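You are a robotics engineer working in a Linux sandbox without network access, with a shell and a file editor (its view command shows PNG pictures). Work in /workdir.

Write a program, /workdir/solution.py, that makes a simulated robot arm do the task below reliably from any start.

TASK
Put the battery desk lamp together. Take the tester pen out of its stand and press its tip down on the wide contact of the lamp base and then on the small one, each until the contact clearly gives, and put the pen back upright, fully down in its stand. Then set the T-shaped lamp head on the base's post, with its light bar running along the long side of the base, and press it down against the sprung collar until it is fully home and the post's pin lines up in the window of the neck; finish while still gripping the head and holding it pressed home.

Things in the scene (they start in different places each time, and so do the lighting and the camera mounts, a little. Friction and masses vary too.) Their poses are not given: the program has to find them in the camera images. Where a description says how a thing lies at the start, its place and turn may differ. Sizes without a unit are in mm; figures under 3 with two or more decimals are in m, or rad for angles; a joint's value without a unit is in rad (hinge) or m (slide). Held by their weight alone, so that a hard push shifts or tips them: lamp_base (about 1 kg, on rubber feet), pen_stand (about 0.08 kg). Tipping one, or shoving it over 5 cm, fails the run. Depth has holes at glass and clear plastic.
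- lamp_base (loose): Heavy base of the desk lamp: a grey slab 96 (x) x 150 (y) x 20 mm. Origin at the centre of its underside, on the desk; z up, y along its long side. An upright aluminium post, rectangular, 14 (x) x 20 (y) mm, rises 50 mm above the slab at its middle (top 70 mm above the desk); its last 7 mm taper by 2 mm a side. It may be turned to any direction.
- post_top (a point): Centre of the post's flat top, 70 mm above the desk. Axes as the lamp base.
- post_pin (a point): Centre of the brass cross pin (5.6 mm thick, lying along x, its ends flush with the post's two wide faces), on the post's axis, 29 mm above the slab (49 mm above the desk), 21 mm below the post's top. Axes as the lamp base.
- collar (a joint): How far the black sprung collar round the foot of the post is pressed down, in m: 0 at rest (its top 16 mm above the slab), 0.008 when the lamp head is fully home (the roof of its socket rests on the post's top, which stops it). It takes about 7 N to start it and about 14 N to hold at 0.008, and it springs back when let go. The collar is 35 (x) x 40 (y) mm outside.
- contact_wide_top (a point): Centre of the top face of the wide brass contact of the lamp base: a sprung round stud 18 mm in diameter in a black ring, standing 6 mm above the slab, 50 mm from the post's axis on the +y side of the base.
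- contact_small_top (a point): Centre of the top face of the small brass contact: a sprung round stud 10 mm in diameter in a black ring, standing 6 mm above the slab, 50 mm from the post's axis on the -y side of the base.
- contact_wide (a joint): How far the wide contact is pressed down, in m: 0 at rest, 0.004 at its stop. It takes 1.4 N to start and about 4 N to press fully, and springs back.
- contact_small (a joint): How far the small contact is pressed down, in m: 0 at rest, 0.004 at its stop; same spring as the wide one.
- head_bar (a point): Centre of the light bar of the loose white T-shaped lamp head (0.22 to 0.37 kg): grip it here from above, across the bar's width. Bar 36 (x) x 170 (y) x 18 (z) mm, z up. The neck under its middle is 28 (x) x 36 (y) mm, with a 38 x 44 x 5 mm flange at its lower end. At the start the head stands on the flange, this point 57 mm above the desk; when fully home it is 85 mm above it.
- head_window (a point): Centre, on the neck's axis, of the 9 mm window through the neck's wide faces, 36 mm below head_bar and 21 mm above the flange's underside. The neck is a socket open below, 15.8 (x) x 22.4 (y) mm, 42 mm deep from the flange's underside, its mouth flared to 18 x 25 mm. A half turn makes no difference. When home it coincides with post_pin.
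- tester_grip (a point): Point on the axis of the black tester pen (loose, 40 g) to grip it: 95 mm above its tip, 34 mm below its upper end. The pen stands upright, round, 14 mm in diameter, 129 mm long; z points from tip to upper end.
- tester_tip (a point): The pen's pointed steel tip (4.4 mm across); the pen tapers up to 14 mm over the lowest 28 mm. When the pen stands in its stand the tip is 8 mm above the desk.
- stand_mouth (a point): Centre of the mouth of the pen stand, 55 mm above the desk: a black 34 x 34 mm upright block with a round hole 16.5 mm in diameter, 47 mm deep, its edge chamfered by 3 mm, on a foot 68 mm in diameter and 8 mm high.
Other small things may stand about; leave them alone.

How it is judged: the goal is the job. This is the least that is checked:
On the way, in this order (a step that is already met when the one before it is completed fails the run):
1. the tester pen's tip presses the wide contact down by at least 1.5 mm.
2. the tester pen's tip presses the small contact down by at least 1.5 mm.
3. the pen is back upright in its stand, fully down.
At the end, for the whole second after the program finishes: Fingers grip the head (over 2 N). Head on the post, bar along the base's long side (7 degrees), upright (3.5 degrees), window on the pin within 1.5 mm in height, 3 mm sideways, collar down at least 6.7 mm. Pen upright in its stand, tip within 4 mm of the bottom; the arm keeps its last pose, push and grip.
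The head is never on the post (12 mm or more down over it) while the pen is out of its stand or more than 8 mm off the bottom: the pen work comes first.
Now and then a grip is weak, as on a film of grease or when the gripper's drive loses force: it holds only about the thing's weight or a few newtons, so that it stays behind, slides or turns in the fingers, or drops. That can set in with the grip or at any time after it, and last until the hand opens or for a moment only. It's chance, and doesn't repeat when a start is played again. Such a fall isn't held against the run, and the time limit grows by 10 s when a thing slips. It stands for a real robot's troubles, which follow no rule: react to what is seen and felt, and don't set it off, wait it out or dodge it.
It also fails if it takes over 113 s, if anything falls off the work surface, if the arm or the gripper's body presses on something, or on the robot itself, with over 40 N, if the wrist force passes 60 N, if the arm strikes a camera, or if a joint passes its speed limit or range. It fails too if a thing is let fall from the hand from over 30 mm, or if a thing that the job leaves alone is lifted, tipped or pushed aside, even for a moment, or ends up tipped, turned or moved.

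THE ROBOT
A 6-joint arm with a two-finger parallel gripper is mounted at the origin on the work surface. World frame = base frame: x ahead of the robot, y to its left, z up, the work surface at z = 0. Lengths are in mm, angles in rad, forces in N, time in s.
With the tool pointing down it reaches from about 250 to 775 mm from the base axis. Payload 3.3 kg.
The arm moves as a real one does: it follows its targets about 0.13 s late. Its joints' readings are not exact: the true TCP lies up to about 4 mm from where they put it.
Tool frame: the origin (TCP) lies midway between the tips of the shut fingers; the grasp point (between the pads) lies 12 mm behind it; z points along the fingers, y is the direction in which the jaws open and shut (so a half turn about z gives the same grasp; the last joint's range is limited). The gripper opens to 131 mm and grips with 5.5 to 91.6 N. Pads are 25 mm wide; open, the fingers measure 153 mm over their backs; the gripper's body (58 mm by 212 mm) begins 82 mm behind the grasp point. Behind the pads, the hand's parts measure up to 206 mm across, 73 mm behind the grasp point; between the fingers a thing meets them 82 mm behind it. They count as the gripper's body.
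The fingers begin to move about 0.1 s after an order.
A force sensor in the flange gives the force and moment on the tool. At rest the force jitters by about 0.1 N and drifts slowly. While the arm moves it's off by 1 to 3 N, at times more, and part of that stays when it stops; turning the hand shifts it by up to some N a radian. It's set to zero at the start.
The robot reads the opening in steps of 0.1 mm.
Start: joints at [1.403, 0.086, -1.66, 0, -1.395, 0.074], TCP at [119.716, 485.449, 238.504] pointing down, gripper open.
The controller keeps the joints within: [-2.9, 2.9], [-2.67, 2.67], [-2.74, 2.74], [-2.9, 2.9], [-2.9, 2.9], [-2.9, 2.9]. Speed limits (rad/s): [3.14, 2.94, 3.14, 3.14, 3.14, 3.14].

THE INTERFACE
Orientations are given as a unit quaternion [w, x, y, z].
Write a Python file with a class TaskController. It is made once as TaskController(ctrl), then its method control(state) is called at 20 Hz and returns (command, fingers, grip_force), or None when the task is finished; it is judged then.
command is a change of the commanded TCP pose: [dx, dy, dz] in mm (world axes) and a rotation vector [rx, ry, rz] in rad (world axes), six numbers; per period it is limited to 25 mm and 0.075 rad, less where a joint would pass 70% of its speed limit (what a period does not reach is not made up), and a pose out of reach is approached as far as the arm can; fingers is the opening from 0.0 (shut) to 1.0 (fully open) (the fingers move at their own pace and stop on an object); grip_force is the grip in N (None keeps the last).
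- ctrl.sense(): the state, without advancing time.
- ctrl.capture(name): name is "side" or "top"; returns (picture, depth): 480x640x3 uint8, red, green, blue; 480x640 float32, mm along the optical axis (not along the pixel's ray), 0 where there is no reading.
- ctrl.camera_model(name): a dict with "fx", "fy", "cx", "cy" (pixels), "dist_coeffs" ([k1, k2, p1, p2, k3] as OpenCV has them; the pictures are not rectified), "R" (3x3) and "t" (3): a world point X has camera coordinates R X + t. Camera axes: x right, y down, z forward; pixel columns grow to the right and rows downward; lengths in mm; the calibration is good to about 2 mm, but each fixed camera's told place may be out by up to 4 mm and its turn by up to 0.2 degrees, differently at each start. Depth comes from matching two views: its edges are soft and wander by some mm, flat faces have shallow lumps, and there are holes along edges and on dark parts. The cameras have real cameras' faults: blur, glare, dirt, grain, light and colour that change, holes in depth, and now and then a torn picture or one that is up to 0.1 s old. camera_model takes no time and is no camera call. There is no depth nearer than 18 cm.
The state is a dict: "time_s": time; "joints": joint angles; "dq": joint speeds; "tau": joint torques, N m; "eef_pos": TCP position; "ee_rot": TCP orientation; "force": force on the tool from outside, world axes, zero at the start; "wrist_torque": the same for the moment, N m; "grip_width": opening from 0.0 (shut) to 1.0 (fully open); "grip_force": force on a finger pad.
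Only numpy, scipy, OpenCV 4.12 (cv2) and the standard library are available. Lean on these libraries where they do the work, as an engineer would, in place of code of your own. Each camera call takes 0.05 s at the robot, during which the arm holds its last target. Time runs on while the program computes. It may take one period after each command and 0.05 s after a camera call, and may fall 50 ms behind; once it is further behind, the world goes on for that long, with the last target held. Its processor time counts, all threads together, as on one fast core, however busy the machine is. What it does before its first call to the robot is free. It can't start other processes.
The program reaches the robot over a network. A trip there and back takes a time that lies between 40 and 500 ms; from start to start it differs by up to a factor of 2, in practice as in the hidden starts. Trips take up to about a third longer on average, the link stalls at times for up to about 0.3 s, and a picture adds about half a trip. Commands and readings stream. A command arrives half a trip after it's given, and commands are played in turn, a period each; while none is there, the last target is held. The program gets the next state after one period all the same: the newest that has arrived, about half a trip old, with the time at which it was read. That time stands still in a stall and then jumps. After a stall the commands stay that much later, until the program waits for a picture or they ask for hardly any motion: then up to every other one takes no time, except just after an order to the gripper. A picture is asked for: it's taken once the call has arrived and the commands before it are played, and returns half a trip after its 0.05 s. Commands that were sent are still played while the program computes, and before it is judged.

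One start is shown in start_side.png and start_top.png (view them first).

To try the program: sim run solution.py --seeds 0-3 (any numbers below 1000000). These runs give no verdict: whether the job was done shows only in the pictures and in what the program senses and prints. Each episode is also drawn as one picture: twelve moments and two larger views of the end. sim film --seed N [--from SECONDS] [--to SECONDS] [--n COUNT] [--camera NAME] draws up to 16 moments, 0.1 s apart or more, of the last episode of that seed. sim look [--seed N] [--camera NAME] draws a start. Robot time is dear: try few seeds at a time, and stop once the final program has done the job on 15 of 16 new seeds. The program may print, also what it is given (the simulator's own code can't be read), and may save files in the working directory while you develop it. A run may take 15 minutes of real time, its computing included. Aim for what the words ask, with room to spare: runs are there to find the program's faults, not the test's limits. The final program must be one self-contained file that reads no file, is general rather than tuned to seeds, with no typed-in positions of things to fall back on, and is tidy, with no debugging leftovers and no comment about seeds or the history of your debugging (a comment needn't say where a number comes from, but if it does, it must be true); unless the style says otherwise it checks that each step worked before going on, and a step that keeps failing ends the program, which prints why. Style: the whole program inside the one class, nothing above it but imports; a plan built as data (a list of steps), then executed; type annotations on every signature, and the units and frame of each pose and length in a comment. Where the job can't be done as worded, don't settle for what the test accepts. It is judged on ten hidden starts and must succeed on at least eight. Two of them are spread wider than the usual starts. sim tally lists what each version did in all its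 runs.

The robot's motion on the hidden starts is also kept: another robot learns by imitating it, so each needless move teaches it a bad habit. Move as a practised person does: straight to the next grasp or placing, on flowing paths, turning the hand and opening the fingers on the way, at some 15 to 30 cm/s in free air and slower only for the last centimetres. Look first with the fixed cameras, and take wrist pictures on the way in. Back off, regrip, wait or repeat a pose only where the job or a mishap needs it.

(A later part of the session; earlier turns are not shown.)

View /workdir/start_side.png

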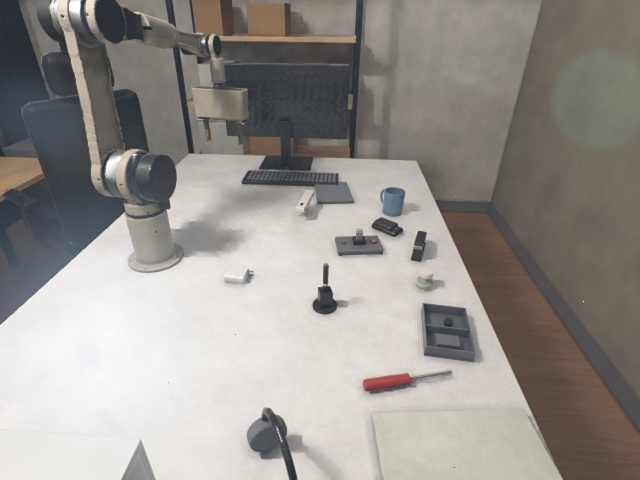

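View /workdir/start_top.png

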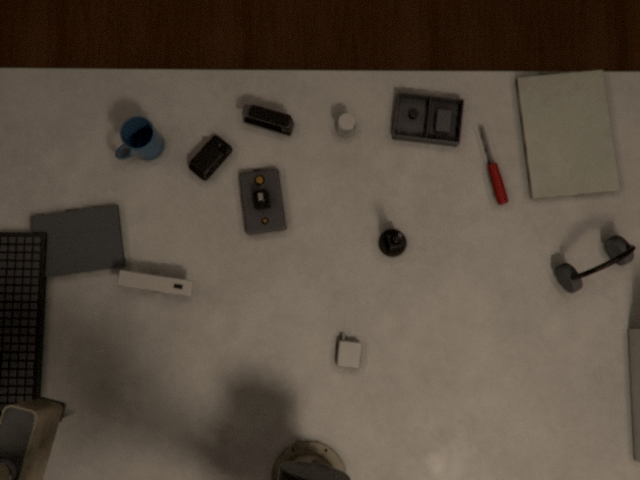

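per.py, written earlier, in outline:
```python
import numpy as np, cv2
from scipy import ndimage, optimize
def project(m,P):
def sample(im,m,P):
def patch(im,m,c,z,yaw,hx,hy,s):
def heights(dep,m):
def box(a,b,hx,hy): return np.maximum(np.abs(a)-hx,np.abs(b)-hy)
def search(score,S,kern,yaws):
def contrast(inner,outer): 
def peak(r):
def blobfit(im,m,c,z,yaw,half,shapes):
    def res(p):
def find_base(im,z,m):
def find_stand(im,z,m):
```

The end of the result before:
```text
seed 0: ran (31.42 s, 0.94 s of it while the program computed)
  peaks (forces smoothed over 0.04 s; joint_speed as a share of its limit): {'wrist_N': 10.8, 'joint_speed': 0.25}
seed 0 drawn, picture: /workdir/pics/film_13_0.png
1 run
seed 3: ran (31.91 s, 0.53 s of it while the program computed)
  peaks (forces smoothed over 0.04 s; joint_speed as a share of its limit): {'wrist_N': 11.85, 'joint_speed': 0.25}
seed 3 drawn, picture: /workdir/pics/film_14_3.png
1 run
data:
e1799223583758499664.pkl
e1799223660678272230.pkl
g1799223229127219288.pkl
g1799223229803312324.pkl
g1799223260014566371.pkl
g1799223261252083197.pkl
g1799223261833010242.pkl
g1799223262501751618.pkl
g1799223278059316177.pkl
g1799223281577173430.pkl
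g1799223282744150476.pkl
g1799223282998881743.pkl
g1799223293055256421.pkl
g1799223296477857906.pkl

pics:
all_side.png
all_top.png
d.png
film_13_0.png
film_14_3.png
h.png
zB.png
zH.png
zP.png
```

```bash
cd /workdir; cat > t2.py <<'E'
import pickle,glob
from per import *
np.set_printoptions(precision=2,suppress=True,linewidth=200)
for k,f in enumerate(sorted(glob.glob('data/e*.pkl'))):
    d=pickle.load(open(f,'rb')); T=[];Sd=[]
    for name,top,side,st in d['shots'][1:]:
        for n,im,L,r,dz in(('top',top[0],T,80,90),('side',side[0],Sd,60,0)):
            u=project(d['m'][n],st['eef_pos']+[0,0,dz]); c=np.round(u).astype(int)
            x=cv2.getRectSubPix(im[...,::-1].copy(),(2*r,2*r),tuple(map(float,c)))
            x=np.clip(x*(255/np.percentile(x,99)),0,255).astype(np.uint8)
            x=cv2.resize(x,(600,600),interpolation=cv2.INTER_CUBIC); cv2.putText(x,name,(5,20),0,.7,(0,0,255)); cv2.circle(x,tuple(((u-c+r)*300/r).astype(int).tolist()),2,(0,0,255),-1); L.append(x)
    for n,t in(('top',T),('side',Sd)): cv2.imwrite(f'pics/e{k}{n}.png',np.vstack([np.hstack(t[i:i+3]) for i in range(0,9,3)]))
    for i,(st,p,fi) in enumerate(d['log']):
        if k==0 and (i%3==0 and 60<i<330): print(i,round(st['time_s'],2),p[:3],st['eef_pos']-p[:3],st['force'],st['wrist_torque'],round(st['grip_width']*131,1),round(st['grip_force'],1))
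E
python3 t2.py
```

View /workdir/pics/e0top.png

View /workdir/pics/e0side.png

View /workdir/pics/e1top.png

View /workdir/pics/e1side.png

```text
63 4.57 [492.2  302.33 173.36] [-34.8   14.54   7.  ] [-1.22  0.51 -0.66] [-0.    0.06  0.  ] 50.0 0.0
66 4.72 [502.65 297.2  171.54] [-27.36  11.92   5.83] [-2.24 -0.23  0.2 ] [-0.01  0.05  0.01] 50.0 0.0
69 4.87 [509.23 293.97 170.4 ] [-19.06   8.97   3.88] [-1.75 -0.26  0.18] [-0.02  0.06  0.01] 50.0 0.0
72 5.02 [511.52 292.85 170.  ] [-10.19   5.17   2.07] [-1.71 -0.28 -0.19] [0.01 0.06 0.01] 50.0 0.0
75 5.17 [511.52 292.85 170.  ] [-2.96  2.    0.86] [-2.66 -1.03 -0.51] [-0.01  0.07  0.  ] 50.0 0.0
78 5.32 [511.52 292.85 170.  ] [-0.05  0.73  0.42] [-2.11  0.16 -0.43] [-0.01  0.05 -0.01] 50.0 0.0
81 6.01 [511.52 292.85 166.5 ] [0.27 0.32 3.78] [-2.34  0.52  0.07] [0.01 0.08 0.01] 50.0 0.0
84 6.16 [511.52 292.85 157.35] [ 0.23  0.24 12.94] [-2.16  0.51 -0.09] [ 0.02  0.07 -0.  ] 50.0 0.0
87 6.3 [511.52 292.85 144.54] [ 0.22  0.21 24.64] [-2.9  -0.19  0.63] [-0.01  0.09  0.01] 50.0 0.0
90 6.46 [511.52 292.85 130.06] [ 1.08  0.8  30.28] [-2.22  0.05  0.12] [0.02 0.07 0.  ] 50.0 0.0
93 6.61 [511.52 292.85 115.91] [ 0.18  0.19 30.49] [-2.44  0.16  0.01] [-0.    0.07  0.02] 50.0 0.0
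96 6.76 [511.52 292.85 104.09] [ 0.04  0.09 27.73] [-2.39 -0.05  0.58] [ 0.01  0.07 -0.01] 50.0 0.0
99 6.91 [511.52 292.85  96.6 ] [-0.03  0.04 21.04] [-2.86  0.69  0.7 ] [ 0.    0.07 -0.01] 50.0 0.0
102 7.06 [511.52 292.85  95.  ] [-0.08  0.02 10.67] [-2.34  0.18  0.33] [0.01 0.09 0.  ] 50.0 0.0
105 7.21 [511.52 292.85  95.  ] [-0.11  0.01  2.88] [-2.3   0.43 -0.09] [ 0.01  0.08 -0.01] 50.0 0.0
108 7.36 [511.52 292.85  95.  ] [0.02 0.08 0.64] [-1.9  -0.05 -0.07] [-0.02  0.07 -0.  ] 50.0 0.0
111 8.04 [511.52 292.85  95.  ] [0.02 0.08 0.39] [-2.08  0.32  0.06] [ 0.    0.03 -0.01] 50.0 0.0
114 8.2 [511.52 292.85  95.  ] [0.03 0.12 0.4 ] [-1.73  0.08  0.06] [-0.01  0.05  0.01] 43.6 0.0
117 8.35 [511.52 292.85  95.  ] [0.06 0.1  0.42] [-1.4   0.05  0.78] [ 0.02 -0.05  0.  ] 13.4 20.1
120 8.5 [511.52 292.85  95.  ] [0.03 0.08 0.4 ] [-1.49  0.31  0.46] [-0.02  0.01  0.01] 13.4 20.0
123 8.64 [511.52 292.85  95.  ] [0.05 0.1  0.42] [-1.95  0.1   0.47] [0.01 0.02 0.01] 13.4 20.0
126 8.8 [511.52 292.85  95.  ] [0.03 0.1  0.41] [-1.69  0.05  0.6 ] [ 0.    0.01 -0.  ] 13.4 20.0
129 8.95 [511.52 292.85  95.  ] [0.02 0.09 0.41] [-1.96  0.3   0.61] [-0.01  0.03  0.  ] 13.4 20.0
132 9.09 [511.52 292.85  95.  ] [0.05 0.09 0.41] [-1.94  0.28  0.61] [-0.02  0.01  0.01] 13.4 20.0
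135 9.25 [511.52 292.85  95.  ] [0.02 0.11 0.41] [-1.84  0.18  0.64] [-0.01  0.02  0.01] 13.4 20.0
138 9.39 [511.52 292.85  95.  ] [0.04 0.09 0.41] [-1.95  0.34  0.53] [0.   0.01 0.01] 13.4 20.0
141 10.08 [511.52 292.85  97.88] [ 0.03  0.09 -2.48] [-1.69  0.29  0.44] [-0.01  0.03  0.02] 13.4 20.0
144 10.22 [511.52 292.85 105.63] [  0.04   0.09 -10.22] [-1.85  0.25  0.71] [0.02 0.01 0.  ] 13.4 20.0
147 10.38 [511.52 292.85 116.92] [ -0.05   0.03 -21.5 ] [-1.44  0.5   0.28] [ 0.05 -0.05  0.  ] 13.4 20.0
150 10.53 [511.52 292.85 130.42] [ -2.33  -1.46 -31.13] [-2.34 -0.19 -1.13] [ 0.01  0.07 -0.01] 13.4 20.0
153 10.68 [511.52 292.85 144.81] [ -0.52  -0.26 -30.56] [-1.31  0.09  0.59] [ 0.01  0.06 -0.01] 13.4 20.0
156 10.82 [511.52 292.85 158.76] [  0.08   0.12 -30.38] [-2.33 -0.94 -0.87] [0.01 0.07 0.  ] 13.4 20.0
159 10.98 [511.52 292.85 170.94] [  0.16   0.2  -27.19] [-1.72 -0.13 -0.75] [-0.    0.07 -0.01] 13.4 20.0
162 11.13 [511.52 292.85 180.01] [  0.23   0.21 -22.24] [-2.37 -0.38 -0.3 ] [0.01 0.08 0.02] 13.4 20.0
165 11.28 [511.52 292.85 184.66] [  0.33   0.13 -14.55] [-2.54  0.09 -0.48] [0.   0.07 0.01] 13.4 20.0
168 11.43 [511.52 292.85 185.  ] [ 0.33  0.14 -5.61] [-1.86  0.08 -1.21] [ 0.01  0.07 -0.01] 13.4 20.0
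171 11.57 [511.52 292.85 185.  ] [ 0.34  0.14 -0.76] [-2.05  0.25 -0.24] [-0.    0.07  0.  ] 13.4 20.0
174 12.27 [511.67 291.54 185.  ] [0.07 1.38 0.39] [-2.14 -0.12 -0.7 ] [0.   0.07 0.01] 13.4 20.0
177 12.42 [512.44 284.92 185.  ] [-0.7   8.01  0.4 ] [-2.12  0.28 -1.03] [0.   0.06 0.02] 13.4 20.0
180 12.56 [513.8  273.29 185.  ] [-1.93 19.65  1.18] [-2.35  1.23 -0.88] [ 0.04  0.09 -0.01] 13.4 20.0
183 12.71 [515.68 257.25 185.  ] [-2.5  30.99  2.86] [-2.15  0.48  0.21] [0.06 0.05 0.  ] 13.4 20.0
186 12.86 [518.   237.41 185.  ] [-5.14 37.98  1.42] [-2.89  0.44 -0.85] [0.02 0.09 0.  ] 13.4 20.0
189 13.01 [520.69 214.4  185.  ] [-5.56 45.2   0.8 ] [-1.72 -0.34 -0.32] [ 0.03  0.06 -0.01] 13.4 20.0
192 13.16 [523.68 188.83 185.  ] [-6.01 51.45  0.69] [-1.69  0.66  0.17] [0.05 0.07 0.02] 13.4 20.0
195 13.32 [526.9  161.31 185.  ] [-6.33 55.11  0.59] [-1.82  0.03 -0.43] [0.03 0.06 0.01] 13.4 20.0
198 13.46 [530.27 132.45 185.  ] [-6.85 60.17  0.55] [-2.26  1.2   0.83] [0.02 0.08 0.01] 13.4 20.0
201 13.61 [533.73 102.88 185.  ] [-7.13 62.58  0.53] [-2.4   0.94 -1.07] [0.02 0.07 0.01] 13.4 20.0
204 13.76 [537.2   73.21 185.  ] [-7.3  63.65  0.58] [-2.23  0.34 -0.23] [ 0.02  0.08 -0.01] 13.4 20.0
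207 13.92 [540.61  44.05 185.  ] [-7.13 61.77  0.61] [-3.21 -0.6  -0.73] [ 0.    0.08 -0.  ] 13.4 20.0
210 14.06 [543.89  16.01 185.  ] [-7.19 61.81  0.62] [-2.25  1.84  0.16] [0.   0.08 0.01] 13.4 20.0
213 14.21 [546.96 -10.28 185.  ] [-7.07 58.86  0.64] [-1.31  0.58  0.08] [0.01 0.07 0.01] 13.4 20.0
216 14.37 [549.76 -34.21 185.  ] [-7.97 52.88  0.67] [-2.81  0.33 -0.61] [ 0.    0.09 -0.02] 13.4 20.0
219 14.52 [552.21 -55.17 185.  ] [-7.41 47.46  1.31] [-1.9   1.21  0.26] [0.01 0.06 0.  ] 13.4 20.0
222 14.66 [554.24 -72.55 185.  ] [-5.84 42.03  1.38] [-3.1   0.09 -0.51] [-0.01  0.08 -0.  ] 13.4 20.0
225 14.81 [555.78 -85.72 185.  ] [-3.59 33.93  0.97] [-1.65  1.05  0.7 ] [-0.01  0.09 -0.01] 13.4 20.0
228 14.96 [556.76 -94.07 185.  ] [-2.59 24.47  0.4 ] [-2.63  0.13  0.16] [-0.01  0.07 -0.  ] 13.4 20.0
231 15.12 [557.1 -97.  185. ] [-1.31 13.02  0.32] [-2.16  0.44 -0.21] [-0.02  0.07 -0.02] 13.4 20.0
234 15.27 [557.1  -97.   180.85] [-0.34  4.26  4.48] [-2.02  0.1  -0.52] [-0.01  0.08  0.  ] 13.4 20.0
237 15.41 [557.1  -97.   170.36] [ 0.02  0.78 14.89] [-1.99 -0.12  0.11] [-0.03  0.05  0.  ] 13.4 20.0
240 15.56 [557.1  -97.   156.45] [ 0.19  0.38 27.41] [-2.62 -0.36  0.61] [0.01 0.09 0.01] 13.4 20.0
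243 15.71 [557.1  -97.   142.05] [ 1.31  0.25 32.32] [-1.22  0.31  1.17] [ 0.01  0.06 -0.01] 13.4 20.0
246 15.86 [557.1  -97.   130.09] [ 0.13  0.36 29.22] [-1.72  0.65 -0.66] [ 0.    0.09 -0.01] 13.4 20.0
249 16.02 [557.1 -97.  123.5] [-0.09  0.14 20.39] [-2.51 -0.21 -0.31] [-0.01  0.07 -0.  ] 13.4 20.0
252 16.16 [557.1 -97.  123. ] [-0.22  0.07  9.28] [-2.04  0.26 -0.53] [0.   0.07 0.01] 13.4 20.0
255 16.31 [557.1 -97.  123. ] [-0.3   0.1   1.91] [-2.28 -0.43 -0.53] [0.01 0.07 0.01] 13.4 20.0
258 17.0 [557.1 -97.  122.6] [-0.01  0.09  0.79] [-2.04 -0.02 -0.03] [-0.01  0.06  0.  ] 13.4 20.0
261 17.16 [557.1 -97.  122. ] [-0.   0.2  1.4] [-2.14  0.19  0.05] [ 0.    0.07 -0.  ] 13.4 20.0
264 17.31 [557.1 -97.  121.4] [0.21 0.18 1.93] [-2.24  0.21 -0.21] [-0.01  0.06 -0.  ] 13.4 20.0
267 17.46 [557.1 -97.  120.8] [0.03 0.21 1.73] [-2.22  0.13 -0.4 ] [-0.01  0.06 -0.  ] 13.4 20.0
270 17.6 [557.1 -97.  120.2] [0.01 0.2  1.65] [-2.28 -0.14 -0.81] [-0.01  0.06 -0.  ] 13.4 20.0
273 17.76 [557.1 -97.  119.6] [0.05 0.22 1.65] [-2.53  0.21 -0.29] [0.   0.08 0.01] 13.4 20.0
276 17.91 [557.1 -97.  119. ] [0.06 0.2  1.66] [-2.34  0.44 -0.51] [ 0.    0.06 -0.  ] 13.4 20.0
279 18.05 [557.1 -97.  118.4] [0.05 0.2  1.7 ] [-2.01  0.23  0.  ] [-0.    0.07 -0.  ] 13.4 20.0
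282 18.21 [557.1 -97.  117.8] [0.07 0.21 1.66] [-2.53  0.28 -0.4 ] [-0.    0.07  0.01] 13.4 20.0
285 18.36 [557.1 -97.  117.2] [0.07 0.21 1.68] [-2.08  0.15  0.1 ] [-0.01  0.09  0.02] 13.4 20.0
288 18.51 [557.1 -97.  116.6] [0.06 0.2  1.66] [-2.18  0.27  0.1 ] [-0.    0.07 -0.  ] 13.4 20.0
291 18.66 [557.1 -97.  116. ] [0.05 0.19 1.67] [-1.87  0.24 -0.53] [0.02 0.07 0.03] 13.4 20.0
294 18.8 [557.1 -97.  115.4] [0.06 0.2  1.7 ] [-2.2   0.41 -0.48] [-0.    0.08 -0.  ] 13.4 20.0
297 18.96 [557.1 -97.  114.8] [0.05 0.2  1.67] [-1.96  0.06 -0.06] [ 0.    0.06 -0.  ] 13.4 20.0
300 19.1 [557.1 -97.  114.2] [0.06 0.2  1.69] [-1.77  0.08 -0.11] [-0.01  0.05  0.  ] 13.4 20.0
303 19.26 [557.1 -97.  113.6] [0.06 0.2  1.67] [-2.28  0.42 -0.22] [ 0.01  0.06 -0.  ] 13.4 20.0
306 19.4 [557.1 -97.  113. ] [0.05 0.19 1.68] [-2.36 -0.15 -0.47] [-0.    0.07 -0.01] 13.4 20.0
309 19.56 [557.1 -97.  112.4] [0.06 0.2  1.67] [-1.75  0.26  0.02] [0.01 0.08 0.01] 13.4 20.0
312 19.7 [557.1 -97.  111.8] [0.12 0.19 1.8 ] [-2.02  0.39  0.89] [0.02 0.13 0.  ] 13.4 20.0
315 19.86 [557.1 -97.  111.2] [0.15 0.18 1.84] [-2.24  0.24  1.8 ] [0.01 0.15 0.01] 13.4 20.0
318 20.01 [557.1 -97.  110.6] [0.13 0.18 1.79] [-2.47  0.48  1.87] [0.02 0.15 0.01] 13.4 20.0
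321 20.16 [557.1 -97.  110. ] [0.13 0.19 1.77] [-2.05  0.4   2.51] [-0.01  0.16  0.01] 13.4 20.0
324 20.3 [557.1 -97.  109.4] [0.14 0.17 1.81] [-2.34  0.33  3.12] [0.01 0.15 0.02] 13.4 20.0
327 20.46 [557.1 -97.  108.8] [0.15 0.2  1.78] [-2.2   0.24  3.19] [ 0.    0.14 -0.02] 13.4 20.0
```

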